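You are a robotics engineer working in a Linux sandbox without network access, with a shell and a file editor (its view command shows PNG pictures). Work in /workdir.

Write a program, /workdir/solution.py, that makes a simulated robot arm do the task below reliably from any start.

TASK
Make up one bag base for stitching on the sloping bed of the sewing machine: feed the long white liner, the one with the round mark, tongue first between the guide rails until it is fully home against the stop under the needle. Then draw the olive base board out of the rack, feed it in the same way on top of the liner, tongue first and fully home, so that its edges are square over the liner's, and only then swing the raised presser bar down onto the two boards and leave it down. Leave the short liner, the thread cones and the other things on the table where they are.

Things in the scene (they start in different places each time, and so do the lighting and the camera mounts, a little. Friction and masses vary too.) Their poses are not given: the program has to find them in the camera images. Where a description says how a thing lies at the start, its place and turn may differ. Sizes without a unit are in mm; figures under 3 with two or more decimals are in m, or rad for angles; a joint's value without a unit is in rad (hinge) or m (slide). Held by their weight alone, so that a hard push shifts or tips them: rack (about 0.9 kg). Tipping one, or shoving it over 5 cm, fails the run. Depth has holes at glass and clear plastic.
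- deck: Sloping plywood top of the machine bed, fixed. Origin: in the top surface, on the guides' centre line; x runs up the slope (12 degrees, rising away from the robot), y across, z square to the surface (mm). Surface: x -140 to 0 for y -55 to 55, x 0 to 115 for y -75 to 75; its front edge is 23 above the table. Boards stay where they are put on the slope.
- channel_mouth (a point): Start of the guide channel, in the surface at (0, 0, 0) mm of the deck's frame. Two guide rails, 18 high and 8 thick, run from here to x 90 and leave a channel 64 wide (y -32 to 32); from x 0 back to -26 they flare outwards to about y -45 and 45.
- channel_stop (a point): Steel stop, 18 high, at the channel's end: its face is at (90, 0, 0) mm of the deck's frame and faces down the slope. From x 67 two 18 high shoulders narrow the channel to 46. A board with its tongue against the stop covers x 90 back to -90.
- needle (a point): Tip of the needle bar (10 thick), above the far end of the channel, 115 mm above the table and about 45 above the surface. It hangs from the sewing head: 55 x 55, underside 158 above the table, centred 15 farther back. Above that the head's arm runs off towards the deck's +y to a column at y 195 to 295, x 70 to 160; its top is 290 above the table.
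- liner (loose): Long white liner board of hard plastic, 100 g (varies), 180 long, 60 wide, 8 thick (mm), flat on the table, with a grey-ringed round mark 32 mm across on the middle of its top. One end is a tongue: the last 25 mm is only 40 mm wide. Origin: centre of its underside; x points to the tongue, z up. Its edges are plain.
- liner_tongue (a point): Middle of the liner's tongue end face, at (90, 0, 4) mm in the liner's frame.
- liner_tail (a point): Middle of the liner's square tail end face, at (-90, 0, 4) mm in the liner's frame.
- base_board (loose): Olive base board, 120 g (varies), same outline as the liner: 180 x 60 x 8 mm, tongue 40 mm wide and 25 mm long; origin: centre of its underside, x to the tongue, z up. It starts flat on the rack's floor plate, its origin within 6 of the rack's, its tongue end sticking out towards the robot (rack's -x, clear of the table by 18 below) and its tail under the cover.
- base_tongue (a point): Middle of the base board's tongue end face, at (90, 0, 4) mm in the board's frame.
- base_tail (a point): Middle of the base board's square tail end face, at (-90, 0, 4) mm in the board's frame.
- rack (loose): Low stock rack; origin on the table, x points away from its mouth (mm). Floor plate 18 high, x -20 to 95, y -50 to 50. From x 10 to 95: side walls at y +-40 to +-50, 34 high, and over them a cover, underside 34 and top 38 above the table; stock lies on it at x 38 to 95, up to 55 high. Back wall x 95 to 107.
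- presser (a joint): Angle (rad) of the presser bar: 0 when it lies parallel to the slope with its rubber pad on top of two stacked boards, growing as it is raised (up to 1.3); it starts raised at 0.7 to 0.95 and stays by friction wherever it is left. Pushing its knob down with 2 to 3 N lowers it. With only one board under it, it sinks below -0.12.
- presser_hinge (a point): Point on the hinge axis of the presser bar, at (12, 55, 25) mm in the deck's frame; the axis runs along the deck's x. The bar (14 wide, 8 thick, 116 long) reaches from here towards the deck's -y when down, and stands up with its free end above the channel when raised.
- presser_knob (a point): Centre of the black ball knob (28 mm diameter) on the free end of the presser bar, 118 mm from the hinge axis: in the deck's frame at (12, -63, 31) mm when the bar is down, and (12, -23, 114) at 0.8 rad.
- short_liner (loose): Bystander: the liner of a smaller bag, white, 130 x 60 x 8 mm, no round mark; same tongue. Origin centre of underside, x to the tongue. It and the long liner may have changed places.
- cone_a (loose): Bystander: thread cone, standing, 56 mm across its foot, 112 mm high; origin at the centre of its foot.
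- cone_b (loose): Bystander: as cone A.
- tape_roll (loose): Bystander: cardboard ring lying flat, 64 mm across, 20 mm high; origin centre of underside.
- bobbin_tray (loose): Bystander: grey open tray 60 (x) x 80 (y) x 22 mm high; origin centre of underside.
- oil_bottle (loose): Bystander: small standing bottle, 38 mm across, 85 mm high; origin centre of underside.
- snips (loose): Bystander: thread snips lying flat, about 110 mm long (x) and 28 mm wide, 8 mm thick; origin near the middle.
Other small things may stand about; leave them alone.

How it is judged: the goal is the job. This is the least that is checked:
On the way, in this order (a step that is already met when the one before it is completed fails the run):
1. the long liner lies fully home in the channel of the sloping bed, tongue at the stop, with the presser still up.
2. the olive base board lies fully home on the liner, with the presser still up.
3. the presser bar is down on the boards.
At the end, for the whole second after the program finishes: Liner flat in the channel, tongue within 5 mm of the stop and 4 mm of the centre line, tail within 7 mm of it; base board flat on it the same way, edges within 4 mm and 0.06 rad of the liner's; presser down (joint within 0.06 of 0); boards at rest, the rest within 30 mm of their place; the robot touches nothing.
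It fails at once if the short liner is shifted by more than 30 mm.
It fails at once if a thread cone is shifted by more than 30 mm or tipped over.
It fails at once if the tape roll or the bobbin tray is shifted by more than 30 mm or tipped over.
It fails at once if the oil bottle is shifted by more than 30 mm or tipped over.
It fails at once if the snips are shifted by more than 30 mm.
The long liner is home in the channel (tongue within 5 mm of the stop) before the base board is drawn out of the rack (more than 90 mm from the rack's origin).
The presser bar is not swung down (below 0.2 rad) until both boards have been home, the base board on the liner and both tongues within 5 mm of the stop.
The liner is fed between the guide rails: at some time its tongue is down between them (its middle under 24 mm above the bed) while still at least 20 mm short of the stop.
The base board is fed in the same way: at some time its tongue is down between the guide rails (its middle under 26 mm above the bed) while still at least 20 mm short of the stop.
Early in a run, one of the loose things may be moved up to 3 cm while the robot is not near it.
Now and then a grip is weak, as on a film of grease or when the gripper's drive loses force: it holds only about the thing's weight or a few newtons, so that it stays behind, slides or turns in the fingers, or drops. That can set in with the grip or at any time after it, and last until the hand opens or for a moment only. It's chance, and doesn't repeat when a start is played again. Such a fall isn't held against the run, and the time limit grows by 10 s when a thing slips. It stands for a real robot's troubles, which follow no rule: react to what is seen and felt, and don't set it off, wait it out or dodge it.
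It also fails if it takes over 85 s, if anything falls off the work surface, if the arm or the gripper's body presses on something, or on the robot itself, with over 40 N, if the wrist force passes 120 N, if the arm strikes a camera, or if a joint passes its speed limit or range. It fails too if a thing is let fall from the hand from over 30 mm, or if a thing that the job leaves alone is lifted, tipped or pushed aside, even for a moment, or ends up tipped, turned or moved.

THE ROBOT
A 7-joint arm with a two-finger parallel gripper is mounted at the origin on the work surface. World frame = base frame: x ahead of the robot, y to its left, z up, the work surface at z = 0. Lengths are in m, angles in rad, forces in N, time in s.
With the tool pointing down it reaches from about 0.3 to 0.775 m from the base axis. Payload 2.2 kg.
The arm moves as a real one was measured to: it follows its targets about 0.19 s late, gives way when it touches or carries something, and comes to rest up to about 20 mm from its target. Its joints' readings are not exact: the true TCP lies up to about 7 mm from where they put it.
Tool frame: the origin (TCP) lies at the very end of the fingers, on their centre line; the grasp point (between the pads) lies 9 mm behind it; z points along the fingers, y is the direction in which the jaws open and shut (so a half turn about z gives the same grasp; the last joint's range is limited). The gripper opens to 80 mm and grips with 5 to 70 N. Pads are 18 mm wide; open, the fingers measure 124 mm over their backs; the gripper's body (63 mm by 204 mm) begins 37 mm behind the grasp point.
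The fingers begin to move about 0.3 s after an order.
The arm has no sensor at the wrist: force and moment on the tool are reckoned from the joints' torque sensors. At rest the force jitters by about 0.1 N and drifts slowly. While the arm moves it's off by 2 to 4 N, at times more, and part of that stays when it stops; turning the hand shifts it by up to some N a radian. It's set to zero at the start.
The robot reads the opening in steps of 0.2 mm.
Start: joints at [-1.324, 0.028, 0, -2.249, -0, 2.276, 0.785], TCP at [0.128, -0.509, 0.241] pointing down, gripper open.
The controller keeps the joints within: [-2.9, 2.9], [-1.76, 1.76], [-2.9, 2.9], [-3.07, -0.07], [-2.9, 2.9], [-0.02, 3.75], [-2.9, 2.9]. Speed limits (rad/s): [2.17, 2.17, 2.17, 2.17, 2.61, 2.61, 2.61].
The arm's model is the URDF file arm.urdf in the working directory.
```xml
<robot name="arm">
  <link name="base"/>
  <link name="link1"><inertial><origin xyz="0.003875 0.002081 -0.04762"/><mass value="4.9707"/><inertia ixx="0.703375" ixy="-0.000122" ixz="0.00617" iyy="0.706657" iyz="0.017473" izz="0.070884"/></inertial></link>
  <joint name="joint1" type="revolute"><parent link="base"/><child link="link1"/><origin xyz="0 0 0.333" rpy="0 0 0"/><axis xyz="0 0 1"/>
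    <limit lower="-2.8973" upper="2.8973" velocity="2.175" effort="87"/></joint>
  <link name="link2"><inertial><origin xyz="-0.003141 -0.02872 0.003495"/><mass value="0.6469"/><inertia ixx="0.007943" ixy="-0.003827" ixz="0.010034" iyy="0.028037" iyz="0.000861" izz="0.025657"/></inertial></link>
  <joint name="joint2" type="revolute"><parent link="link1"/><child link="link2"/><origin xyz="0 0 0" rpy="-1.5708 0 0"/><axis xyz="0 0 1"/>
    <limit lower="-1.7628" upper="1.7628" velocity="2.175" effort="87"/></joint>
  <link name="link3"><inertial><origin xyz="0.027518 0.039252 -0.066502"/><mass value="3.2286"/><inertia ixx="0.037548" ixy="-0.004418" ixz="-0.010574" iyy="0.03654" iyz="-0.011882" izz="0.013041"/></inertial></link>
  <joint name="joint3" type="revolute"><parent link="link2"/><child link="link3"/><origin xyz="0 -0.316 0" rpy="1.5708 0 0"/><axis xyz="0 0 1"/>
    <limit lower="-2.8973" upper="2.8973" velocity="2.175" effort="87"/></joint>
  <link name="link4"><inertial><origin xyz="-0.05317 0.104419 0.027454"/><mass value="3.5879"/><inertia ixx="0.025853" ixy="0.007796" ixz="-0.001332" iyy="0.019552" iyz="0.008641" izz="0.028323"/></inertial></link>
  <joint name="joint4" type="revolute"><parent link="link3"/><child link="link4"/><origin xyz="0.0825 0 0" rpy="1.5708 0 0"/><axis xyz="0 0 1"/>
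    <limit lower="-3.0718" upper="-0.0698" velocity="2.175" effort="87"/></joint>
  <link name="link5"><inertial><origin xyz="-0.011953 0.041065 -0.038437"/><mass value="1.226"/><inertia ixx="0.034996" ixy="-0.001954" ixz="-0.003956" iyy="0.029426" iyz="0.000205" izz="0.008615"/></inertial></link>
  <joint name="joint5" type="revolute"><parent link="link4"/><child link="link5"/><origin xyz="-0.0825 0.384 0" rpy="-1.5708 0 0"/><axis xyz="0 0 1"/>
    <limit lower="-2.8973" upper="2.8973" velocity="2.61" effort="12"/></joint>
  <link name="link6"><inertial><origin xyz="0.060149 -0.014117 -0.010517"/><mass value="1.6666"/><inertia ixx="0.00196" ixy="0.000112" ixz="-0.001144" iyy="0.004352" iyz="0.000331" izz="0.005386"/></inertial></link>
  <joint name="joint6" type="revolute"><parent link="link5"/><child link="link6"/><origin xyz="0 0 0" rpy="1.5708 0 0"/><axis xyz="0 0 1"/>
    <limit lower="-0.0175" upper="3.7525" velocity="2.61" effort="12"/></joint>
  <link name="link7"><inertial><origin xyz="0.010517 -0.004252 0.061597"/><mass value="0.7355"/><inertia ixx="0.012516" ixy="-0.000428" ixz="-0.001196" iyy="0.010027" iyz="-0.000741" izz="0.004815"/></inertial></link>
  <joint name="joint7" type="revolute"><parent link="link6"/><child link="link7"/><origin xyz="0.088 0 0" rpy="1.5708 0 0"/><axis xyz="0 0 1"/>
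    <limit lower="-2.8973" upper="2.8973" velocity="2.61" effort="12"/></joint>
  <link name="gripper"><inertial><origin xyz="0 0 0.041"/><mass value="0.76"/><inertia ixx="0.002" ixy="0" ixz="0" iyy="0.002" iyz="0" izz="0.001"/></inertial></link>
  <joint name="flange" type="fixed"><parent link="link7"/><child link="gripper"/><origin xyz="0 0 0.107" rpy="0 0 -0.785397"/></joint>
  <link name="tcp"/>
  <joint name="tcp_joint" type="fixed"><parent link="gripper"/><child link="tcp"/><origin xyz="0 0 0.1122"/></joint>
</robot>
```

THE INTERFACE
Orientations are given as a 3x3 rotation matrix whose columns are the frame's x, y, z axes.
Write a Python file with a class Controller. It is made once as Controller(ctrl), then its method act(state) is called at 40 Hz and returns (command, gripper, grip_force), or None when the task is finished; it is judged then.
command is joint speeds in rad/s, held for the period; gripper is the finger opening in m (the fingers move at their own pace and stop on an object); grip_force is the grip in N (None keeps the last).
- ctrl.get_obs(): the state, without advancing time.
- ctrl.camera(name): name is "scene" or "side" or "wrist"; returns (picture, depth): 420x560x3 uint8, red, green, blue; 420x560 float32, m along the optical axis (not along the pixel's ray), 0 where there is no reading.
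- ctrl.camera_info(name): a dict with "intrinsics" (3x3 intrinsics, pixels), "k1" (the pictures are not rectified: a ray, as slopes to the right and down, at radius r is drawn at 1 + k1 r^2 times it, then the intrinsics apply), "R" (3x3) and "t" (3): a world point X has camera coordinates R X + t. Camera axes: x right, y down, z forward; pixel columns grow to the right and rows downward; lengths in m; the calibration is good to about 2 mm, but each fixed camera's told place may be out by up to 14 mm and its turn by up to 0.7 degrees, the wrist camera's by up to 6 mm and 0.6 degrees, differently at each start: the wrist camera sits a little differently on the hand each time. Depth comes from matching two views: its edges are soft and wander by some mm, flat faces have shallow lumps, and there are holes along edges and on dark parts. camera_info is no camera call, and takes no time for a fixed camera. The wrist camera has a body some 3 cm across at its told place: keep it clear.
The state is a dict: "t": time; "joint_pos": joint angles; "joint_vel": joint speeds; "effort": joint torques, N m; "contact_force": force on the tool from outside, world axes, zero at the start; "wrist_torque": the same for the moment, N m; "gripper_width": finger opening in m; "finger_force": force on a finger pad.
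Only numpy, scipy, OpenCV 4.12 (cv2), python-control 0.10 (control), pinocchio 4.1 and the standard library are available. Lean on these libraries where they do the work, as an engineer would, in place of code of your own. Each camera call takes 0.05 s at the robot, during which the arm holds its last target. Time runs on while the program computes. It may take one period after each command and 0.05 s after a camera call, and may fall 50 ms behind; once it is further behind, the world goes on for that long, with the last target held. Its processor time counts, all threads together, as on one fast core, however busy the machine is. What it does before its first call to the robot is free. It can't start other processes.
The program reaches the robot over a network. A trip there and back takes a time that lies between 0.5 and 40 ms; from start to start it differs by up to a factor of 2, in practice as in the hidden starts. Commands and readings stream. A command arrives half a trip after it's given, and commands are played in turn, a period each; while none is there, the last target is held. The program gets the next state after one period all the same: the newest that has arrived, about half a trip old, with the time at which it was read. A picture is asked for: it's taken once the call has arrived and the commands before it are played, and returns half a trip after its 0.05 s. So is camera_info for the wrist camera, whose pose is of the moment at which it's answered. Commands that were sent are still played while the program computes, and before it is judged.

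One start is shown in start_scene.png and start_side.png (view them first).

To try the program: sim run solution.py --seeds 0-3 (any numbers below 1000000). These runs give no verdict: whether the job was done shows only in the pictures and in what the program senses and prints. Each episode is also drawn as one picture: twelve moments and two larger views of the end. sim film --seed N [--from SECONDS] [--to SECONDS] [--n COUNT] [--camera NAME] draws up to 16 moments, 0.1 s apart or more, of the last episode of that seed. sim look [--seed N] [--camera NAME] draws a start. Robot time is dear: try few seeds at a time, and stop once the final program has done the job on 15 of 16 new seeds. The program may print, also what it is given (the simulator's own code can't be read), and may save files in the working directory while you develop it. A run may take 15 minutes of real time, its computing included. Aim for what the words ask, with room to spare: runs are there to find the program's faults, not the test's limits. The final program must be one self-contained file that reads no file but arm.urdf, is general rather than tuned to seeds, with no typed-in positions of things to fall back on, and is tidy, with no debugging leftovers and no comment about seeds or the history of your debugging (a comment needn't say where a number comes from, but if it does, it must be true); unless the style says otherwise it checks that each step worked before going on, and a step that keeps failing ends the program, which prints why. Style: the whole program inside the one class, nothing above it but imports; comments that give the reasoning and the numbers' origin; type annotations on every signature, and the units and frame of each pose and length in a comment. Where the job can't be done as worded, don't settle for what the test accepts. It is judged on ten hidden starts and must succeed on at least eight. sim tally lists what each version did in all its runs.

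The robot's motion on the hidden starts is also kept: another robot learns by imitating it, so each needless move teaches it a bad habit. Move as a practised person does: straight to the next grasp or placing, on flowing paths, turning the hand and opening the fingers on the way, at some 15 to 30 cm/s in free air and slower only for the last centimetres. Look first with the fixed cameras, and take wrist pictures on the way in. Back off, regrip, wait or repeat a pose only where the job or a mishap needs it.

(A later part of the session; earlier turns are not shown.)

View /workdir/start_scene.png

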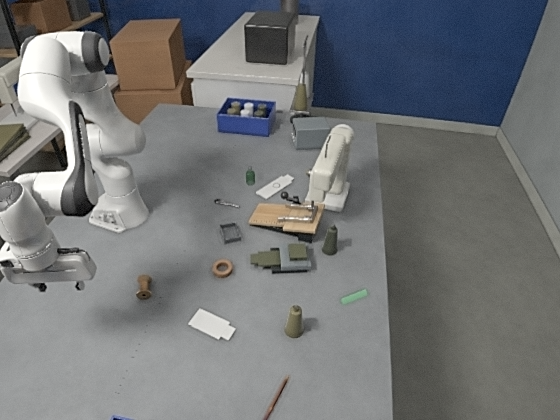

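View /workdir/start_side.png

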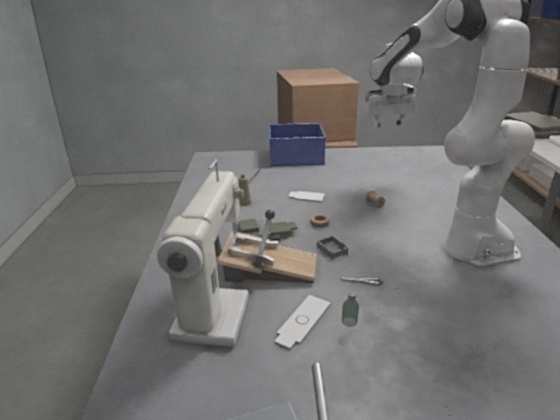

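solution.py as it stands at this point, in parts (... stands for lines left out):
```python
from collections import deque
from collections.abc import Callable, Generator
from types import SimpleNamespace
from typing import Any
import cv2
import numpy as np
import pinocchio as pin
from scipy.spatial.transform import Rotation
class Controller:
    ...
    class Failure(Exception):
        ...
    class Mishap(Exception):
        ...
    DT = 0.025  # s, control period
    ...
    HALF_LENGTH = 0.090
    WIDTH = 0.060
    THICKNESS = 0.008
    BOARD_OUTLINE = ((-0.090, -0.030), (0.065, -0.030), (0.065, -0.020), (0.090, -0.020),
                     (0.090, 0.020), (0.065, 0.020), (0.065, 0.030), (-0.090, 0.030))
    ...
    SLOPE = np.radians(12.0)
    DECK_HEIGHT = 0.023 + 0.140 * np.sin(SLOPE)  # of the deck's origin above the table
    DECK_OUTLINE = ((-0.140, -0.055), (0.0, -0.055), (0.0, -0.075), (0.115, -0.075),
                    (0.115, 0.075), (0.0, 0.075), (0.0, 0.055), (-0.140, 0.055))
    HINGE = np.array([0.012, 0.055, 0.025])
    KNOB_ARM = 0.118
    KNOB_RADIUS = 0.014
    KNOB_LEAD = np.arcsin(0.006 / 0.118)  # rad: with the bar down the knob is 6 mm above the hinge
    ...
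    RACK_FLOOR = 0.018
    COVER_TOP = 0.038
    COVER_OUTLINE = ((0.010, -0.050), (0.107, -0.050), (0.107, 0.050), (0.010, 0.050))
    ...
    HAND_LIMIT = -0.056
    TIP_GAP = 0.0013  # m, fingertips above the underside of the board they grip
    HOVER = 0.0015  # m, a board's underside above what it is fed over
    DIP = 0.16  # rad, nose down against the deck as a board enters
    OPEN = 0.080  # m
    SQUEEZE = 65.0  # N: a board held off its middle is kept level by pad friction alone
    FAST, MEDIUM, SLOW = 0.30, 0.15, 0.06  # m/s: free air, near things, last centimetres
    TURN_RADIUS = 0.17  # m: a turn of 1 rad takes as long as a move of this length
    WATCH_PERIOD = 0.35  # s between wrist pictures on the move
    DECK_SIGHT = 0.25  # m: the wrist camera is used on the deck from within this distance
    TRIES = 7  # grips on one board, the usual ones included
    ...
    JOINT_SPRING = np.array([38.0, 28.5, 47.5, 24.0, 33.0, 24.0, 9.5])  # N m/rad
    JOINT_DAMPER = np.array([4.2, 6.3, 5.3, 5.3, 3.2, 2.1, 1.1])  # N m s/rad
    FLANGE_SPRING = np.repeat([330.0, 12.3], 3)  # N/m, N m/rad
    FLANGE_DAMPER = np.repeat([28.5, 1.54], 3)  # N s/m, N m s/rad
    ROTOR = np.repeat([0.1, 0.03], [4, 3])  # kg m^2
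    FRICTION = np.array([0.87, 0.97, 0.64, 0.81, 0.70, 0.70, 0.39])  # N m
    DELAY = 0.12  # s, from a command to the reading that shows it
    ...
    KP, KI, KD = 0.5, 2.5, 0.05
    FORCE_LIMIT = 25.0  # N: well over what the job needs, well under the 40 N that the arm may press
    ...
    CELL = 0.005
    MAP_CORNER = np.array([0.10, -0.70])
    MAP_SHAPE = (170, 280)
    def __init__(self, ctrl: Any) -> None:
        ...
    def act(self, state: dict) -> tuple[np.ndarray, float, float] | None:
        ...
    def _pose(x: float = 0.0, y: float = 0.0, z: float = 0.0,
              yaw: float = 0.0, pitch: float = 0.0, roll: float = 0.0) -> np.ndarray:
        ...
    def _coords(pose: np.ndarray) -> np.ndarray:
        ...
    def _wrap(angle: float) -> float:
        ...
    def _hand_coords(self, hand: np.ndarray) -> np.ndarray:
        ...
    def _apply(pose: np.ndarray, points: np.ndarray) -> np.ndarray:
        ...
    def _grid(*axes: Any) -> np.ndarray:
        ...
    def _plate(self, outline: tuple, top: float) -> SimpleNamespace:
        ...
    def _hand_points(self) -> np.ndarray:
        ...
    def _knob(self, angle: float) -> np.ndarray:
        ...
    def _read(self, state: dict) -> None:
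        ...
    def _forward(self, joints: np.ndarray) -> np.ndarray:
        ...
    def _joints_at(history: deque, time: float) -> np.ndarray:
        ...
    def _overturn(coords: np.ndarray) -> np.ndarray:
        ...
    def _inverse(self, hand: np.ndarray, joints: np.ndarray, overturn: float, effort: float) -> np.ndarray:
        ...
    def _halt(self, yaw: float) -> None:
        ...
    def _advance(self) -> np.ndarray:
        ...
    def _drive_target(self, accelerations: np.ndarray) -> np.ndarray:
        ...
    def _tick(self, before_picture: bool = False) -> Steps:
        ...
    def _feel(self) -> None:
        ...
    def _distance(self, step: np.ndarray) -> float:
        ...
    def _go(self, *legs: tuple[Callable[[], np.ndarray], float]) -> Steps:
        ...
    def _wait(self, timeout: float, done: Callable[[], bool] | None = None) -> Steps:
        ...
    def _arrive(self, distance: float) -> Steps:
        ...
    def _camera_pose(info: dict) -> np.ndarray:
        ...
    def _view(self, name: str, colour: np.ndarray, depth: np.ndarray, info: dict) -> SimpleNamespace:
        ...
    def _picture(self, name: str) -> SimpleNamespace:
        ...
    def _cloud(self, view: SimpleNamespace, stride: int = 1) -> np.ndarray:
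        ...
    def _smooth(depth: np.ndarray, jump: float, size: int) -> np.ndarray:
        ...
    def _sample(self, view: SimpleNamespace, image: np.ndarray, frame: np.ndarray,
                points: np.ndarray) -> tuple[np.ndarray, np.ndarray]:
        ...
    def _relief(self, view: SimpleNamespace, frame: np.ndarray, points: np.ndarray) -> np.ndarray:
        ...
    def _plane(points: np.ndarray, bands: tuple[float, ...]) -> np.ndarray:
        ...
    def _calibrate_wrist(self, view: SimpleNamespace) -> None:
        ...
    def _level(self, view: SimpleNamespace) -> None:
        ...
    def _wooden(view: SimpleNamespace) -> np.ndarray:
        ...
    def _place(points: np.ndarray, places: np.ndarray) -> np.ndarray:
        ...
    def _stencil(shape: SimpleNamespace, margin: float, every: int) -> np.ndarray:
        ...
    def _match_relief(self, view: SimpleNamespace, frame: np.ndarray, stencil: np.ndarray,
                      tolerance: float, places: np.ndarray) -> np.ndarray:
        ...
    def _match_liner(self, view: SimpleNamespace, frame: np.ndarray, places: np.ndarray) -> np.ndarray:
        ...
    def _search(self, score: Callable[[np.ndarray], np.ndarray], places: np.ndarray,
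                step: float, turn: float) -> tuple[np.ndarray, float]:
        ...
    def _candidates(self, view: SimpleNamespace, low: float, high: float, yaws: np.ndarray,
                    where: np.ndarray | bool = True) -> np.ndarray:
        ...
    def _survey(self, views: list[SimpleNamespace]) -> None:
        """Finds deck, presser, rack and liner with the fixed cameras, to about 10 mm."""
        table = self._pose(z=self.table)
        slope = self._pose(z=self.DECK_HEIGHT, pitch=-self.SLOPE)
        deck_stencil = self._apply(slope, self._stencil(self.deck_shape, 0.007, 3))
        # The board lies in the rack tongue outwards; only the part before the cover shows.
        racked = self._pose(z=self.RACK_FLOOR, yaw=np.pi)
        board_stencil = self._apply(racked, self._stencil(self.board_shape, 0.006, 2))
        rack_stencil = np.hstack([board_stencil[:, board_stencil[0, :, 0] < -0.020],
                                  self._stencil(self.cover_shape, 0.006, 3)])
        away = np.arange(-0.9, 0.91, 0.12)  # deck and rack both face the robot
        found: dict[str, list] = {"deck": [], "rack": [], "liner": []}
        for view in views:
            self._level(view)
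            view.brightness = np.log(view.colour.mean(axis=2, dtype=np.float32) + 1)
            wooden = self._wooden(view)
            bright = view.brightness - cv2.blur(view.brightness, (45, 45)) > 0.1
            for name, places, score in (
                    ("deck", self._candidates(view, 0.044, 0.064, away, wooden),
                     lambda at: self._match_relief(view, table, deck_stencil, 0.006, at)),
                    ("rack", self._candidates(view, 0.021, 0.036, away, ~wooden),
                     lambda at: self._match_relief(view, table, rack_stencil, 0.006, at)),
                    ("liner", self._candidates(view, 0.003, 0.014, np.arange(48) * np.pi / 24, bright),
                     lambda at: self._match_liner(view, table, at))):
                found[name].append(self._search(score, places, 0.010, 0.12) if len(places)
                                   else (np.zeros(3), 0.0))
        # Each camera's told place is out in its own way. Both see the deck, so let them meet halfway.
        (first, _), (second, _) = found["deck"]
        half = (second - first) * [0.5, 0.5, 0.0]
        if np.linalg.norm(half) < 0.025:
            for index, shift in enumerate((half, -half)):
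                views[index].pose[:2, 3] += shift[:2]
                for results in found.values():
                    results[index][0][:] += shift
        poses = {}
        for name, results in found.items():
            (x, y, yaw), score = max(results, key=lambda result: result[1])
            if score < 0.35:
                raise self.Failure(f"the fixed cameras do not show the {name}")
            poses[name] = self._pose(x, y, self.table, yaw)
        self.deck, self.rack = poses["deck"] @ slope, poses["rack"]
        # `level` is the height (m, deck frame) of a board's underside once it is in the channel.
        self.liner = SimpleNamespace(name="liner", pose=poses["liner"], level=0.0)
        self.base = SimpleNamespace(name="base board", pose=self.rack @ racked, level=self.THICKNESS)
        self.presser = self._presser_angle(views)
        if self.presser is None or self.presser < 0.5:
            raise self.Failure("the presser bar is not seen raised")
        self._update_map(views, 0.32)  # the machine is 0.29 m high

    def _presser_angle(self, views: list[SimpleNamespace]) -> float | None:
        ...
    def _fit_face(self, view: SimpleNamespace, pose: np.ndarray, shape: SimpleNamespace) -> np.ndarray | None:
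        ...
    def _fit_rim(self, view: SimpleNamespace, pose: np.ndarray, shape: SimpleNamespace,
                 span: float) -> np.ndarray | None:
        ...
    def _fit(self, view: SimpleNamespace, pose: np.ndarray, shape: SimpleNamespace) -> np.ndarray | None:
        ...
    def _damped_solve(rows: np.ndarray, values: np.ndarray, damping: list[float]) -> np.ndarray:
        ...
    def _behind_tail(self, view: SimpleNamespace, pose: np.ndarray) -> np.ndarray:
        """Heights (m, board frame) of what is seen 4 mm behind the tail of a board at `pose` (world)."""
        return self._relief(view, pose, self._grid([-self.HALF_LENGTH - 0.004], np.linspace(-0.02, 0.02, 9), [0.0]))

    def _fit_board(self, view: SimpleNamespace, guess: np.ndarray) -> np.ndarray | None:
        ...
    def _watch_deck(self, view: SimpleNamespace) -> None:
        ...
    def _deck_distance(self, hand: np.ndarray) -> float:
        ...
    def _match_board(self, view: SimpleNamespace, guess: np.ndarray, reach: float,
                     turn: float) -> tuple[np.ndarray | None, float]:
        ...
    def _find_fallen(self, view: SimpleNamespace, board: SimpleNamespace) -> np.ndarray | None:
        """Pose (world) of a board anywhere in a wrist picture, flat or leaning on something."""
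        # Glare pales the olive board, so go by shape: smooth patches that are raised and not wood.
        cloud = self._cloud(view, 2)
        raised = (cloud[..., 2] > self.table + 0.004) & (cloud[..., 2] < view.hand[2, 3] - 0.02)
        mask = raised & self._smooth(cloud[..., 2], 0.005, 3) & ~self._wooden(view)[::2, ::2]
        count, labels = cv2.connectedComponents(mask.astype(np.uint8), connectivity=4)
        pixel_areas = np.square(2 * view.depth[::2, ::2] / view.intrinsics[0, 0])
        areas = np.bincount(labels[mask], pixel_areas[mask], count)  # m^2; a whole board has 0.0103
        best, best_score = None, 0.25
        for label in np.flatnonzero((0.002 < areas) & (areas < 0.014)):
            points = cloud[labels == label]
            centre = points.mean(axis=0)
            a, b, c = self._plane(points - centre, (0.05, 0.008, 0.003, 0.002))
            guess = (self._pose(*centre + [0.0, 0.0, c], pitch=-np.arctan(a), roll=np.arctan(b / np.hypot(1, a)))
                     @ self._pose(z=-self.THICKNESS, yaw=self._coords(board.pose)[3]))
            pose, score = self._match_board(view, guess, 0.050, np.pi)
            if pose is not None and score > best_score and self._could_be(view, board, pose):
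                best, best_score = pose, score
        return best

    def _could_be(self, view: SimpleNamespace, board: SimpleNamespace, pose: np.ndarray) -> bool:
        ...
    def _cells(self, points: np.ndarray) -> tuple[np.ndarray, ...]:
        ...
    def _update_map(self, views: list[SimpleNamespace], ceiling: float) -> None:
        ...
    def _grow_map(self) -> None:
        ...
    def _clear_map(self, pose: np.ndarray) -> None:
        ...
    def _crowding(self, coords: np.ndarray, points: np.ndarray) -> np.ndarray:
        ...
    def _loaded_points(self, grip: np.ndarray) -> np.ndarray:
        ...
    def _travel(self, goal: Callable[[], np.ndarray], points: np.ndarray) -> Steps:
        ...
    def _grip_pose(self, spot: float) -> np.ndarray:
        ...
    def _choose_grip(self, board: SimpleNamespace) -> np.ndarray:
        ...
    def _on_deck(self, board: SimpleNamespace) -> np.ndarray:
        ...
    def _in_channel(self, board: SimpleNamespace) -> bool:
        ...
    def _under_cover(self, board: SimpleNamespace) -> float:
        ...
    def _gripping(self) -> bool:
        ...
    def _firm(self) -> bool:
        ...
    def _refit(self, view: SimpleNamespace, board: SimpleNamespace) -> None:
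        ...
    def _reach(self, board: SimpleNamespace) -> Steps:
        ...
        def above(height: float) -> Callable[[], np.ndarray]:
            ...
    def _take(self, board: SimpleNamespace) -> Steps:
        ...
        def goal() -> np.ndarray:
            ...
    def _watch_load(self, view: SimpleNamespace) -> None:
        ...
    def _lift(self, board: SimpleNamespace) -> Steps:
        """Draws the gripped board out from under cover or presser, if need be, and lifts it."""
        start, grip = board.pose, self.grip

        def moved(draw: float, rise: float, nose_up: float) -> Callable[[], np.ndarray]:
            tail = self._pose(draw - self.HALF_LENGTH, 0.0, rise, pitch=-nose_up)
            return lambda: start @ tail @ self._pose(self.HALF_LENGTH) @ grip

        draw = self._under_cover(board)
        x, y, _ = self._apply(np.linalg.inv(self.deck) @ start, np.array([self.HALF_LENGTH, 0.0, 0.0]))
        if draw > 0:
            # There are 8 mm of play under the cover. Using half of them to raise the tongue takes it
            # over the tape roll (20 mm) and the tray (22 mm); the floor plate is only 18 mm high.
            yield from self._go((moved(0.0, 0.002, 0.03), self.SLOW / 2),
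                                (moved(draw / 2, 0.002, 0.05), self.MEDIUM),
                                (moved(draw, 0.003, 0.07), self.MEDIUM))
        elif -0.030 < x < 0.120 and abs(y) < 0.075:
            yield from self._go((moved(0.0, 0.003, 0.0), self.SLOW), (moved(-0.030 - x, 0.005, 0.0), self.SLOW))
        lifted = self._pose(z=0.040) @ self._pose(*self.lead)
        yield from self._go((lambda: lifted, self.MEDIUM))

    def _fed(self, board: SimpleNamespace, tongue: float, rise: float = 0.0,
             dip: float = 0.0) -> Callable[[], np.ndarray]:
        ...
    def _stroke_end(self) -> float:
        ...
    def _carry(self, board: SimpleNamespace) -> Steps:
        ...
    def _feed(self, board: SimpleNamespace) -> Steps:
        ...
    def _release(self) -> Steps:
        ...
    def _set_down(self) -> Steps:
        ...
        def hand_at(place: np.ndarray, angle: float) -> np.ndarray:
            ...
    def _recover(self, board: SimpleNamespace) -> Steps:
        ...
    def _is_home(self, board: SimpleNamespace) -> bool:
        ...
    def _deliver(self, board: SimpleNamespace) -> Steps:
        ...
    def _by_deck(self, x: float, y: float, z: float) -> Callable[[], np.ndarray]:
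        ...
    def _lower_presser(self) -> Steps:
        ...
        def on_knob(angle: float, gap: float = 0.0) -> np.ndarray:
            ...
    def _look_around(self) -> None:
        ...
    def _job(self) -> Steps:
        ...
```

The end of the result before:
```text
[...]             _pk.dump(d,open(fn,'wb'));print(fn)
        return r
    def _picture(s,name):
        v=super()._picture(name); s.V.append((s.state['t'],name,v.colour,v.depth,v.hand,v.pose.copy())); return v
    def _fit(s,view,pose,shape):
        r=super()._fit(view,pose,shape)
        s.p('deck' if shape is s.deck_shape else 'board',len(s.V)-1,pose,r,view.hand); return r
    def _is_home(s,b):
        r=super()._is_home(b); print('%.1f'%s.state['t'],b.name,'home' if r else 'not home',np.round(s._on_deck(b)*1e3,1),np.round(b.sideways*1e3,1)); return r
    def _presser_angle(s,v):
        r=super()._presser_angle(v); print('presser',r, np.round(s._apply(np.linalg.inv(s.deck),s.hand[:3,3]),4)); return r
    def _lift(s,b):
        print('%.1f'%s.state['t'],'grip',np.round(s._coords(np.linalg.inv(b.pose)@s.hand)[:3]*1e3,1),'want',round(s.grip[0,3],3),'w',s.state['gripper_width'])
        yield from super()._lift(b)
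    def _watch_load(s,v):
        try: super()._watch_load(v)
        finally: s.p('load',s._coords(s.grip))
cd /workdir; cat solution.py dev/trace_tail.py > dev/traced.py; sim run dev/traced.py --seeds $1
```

```bash
cd /workdir && python3 - <<'E'
s=open('solution.py').read()
def rep(a,b):
    global s
    assert s.count(a)==1,(s.count(a),a)
    s=s.replace(a,b)
rep('''            if score < 0.35:
                raise''','''            if score < (0.7 if name == "liner" else 0.35):  # the short liner can come near 0.7
                raise''')
rep('''        return self._relief(view, pose, self._grid([-self.HALF_LENGTH - 0.004], np.linspace(-0.02, 0.02, 9), [0.0]))
''','''        points = self._grid([-self.HALF_LENGTH - 0.004], np.linspace(-0.02, 0.02, 9), [0.0])
        return self._relief(view, pose, points)
''')
rep('''            guess = (self._pose(*centre + [0.0, 0.0, c], pitch=-np.arctan(a), roll=np.arctan(b / np.hypot(1, a)))
                     @ self._pose(z=-self.THICKNESS, yaw=self._coords(board.pose)[3]))
''','''            top = self._pose(*centre + [0.0, 0.0, c], pitch=-np.arctan(a), roll=np.arctan(b / np.hypot(1, a)))
            guess = top @ self._pose(z=-self.THICKNESS, yaw=self._coords(board.pose)[3])
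''')
rep('''            yield from self._go((moved(0.0, 0.003, 0.0), self.SLOW), (moved(-0.030 - x, 0.005, 0.0), self.SLOW))
''','''            yield from self._go((moved(0.0, 0.003, 0.0), self.SLOW),
                                (moved(-0.030 - x, 0.005, 0.0), self.SLOW))
''')
open('solution.py','w').write(s)
E
awk 'length>110{print FILENAME": "FNR": "length}' solution.py; cat dev/t2.py | head -60; ls data | head -50; sim tally
```

```text
from common import *
import sys,os,time; os.chdir('/workdir'); sys.path.insert(0,'/workdir')
from solution import Controller as C
import matplotlib.cm as cm
def setup(k):
    d=load(k);c=C(None);c._read(d['s'])
    v={n:c._view(n,*d[n]) for n in ('scene','side','wrist')};v['wrist'].hand=c.hand;c.mount=np.linalg.inv(c.hand)@v['wrist'].pose
    c._calibrate_wrist(v['wrist']);c._survey([v['scene'],v['side']]);return c,d
if __name__=='__main__':
  ims=[]
  for k in range(12):
    c,d=setup(k)
    im=(cm.turbo(np.clip(c.heights/0.2,0,1))[...,:3]*255).astype(np.uint8);im=cv2.resize(im,None,fx=3,fy=3,interpolation=0)
    o=[]
    for b in (c.liner,c.base):
        g=c._choose_grip(b);H=b.pose@g;o+=[g[0,3],float(c._crowding(c._coords(H)[None],c.hand_points)[0])]
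        for p in c._apply(H,c._loaded_points(g)):
            ij=(p[:2]-c.MAP_CORNER)/c.CELL*3;cv2.circle(im,(int(ij[1]),int(ij[0])),1,(255,255,255),-1)
    X,Y=np.meshgrid(*[c.MAP_CORNER[a]+(np.arange(c.MAP_SHAPE[a])+.5)*c.CELL for a in (0,1)],indexing='ij')
    m=(c.heights>0.06)&(X<0.43)&(Y>0.15);cap=np.array([X[m].mean(),Y[m].mean(),0.03])
    print(k,'presser %.2f'%c.presser,np.round(o,3),'bottle in deck',c._apply(np.linalg.inv(c.deck),cap)[:2],m.sum())
    ims.append(im[::-1,::-1][:460,100:800])
  cv2.imwrite('m0.png',np.vstack([np.hstack(ims[i:i+3]) for i in range(0,12,3)])[...,::-1])
  c,d=setup(0);c.lenses={n:d[n][2] for n in ('wrist',)}
  log,pics=pickle.load(open('data/ex0.pkl','rb'))
  S=[s for s,q in log]+[p[k] for p in pics for k in (4,5)];S.sort(key=lambda s:s['t']);hist=[(s['t'],s['joint_pos']) for s in S]
  print(c._coords(c.deck),c._coords(c.liner.pose),c._coords(c.base.pose))
  for i,p in enumerate(pics):
    v=c._view('wrist',*p[:3]);v.hand=c._forward(c._joints_at(hist,p[4]['t']-0.05));v.pose=v.hand@c.mount
    t0=time.process_time();f=c._fit(v,c.deck,c.deck_shape);t1=time.process_time()
    if f is not None: print(i,'deck ',c._coords(f),round(t1-t0,4))
    for b in (c.liner,c.base):
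        t0=time.process_time();f,s=c._match_board(v,b.pose,0.04,0.24);t1=time.process_time()
        if f is not None: print(i,b.name[:5],c._coords(f),round(s,2),round(t1-t0,4))
        t0=time.process_time();f=c._find_fallen(v,b);t1=time.process_time()
        if f is not None: print(i,'  fallen',b.name[:5],c._coords(f),round(t1-t0,4))
ex0.pkl
old
run0_18817.pkl
run1_18816.pkl
run2_18815.pkl
run3_18819.pkl
run4_25780.pkl
start0.pkl
start1.pkl
start10.pkl
start11.pkl
start2.pkl
start3.pkl
start4.pkl
start5.pkl
start6.pkl
start7.pkl
start8.pkl
start9.pkl
surv8.pkl
version 1, dev/dump.py: 12 runs, on seeds 0-11; peak wrist force 0 N, highest fall 0 mm, largest shift of a thing to be left alone 0 mm
version 2, dev/explore.py: 1 runs, on seeds 0; peak wrist force 1 N, highest fall 0 mm, largest shift of a thing to be left alone 0 mm
version 3, dev/traced.py: 1 runs, on seeds 0; peak wrist force 15 N, highest fall 0 mm, largest shift of a thing to be left alone 0 mm
version 4, dev/traced.py: 4 runs, on seeds 1-4; peak wrist force 14 N, highest fall 0 mm, largest shift of a thing to be left alone 14 mm
version 5, dev/traced.py: 5 runs, on seeds 5-9; peak wrist force 13 N, highest fall 0 mm, largest shift of a thing to be left alone 0 mm
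The program as it stands hasn't run.
```

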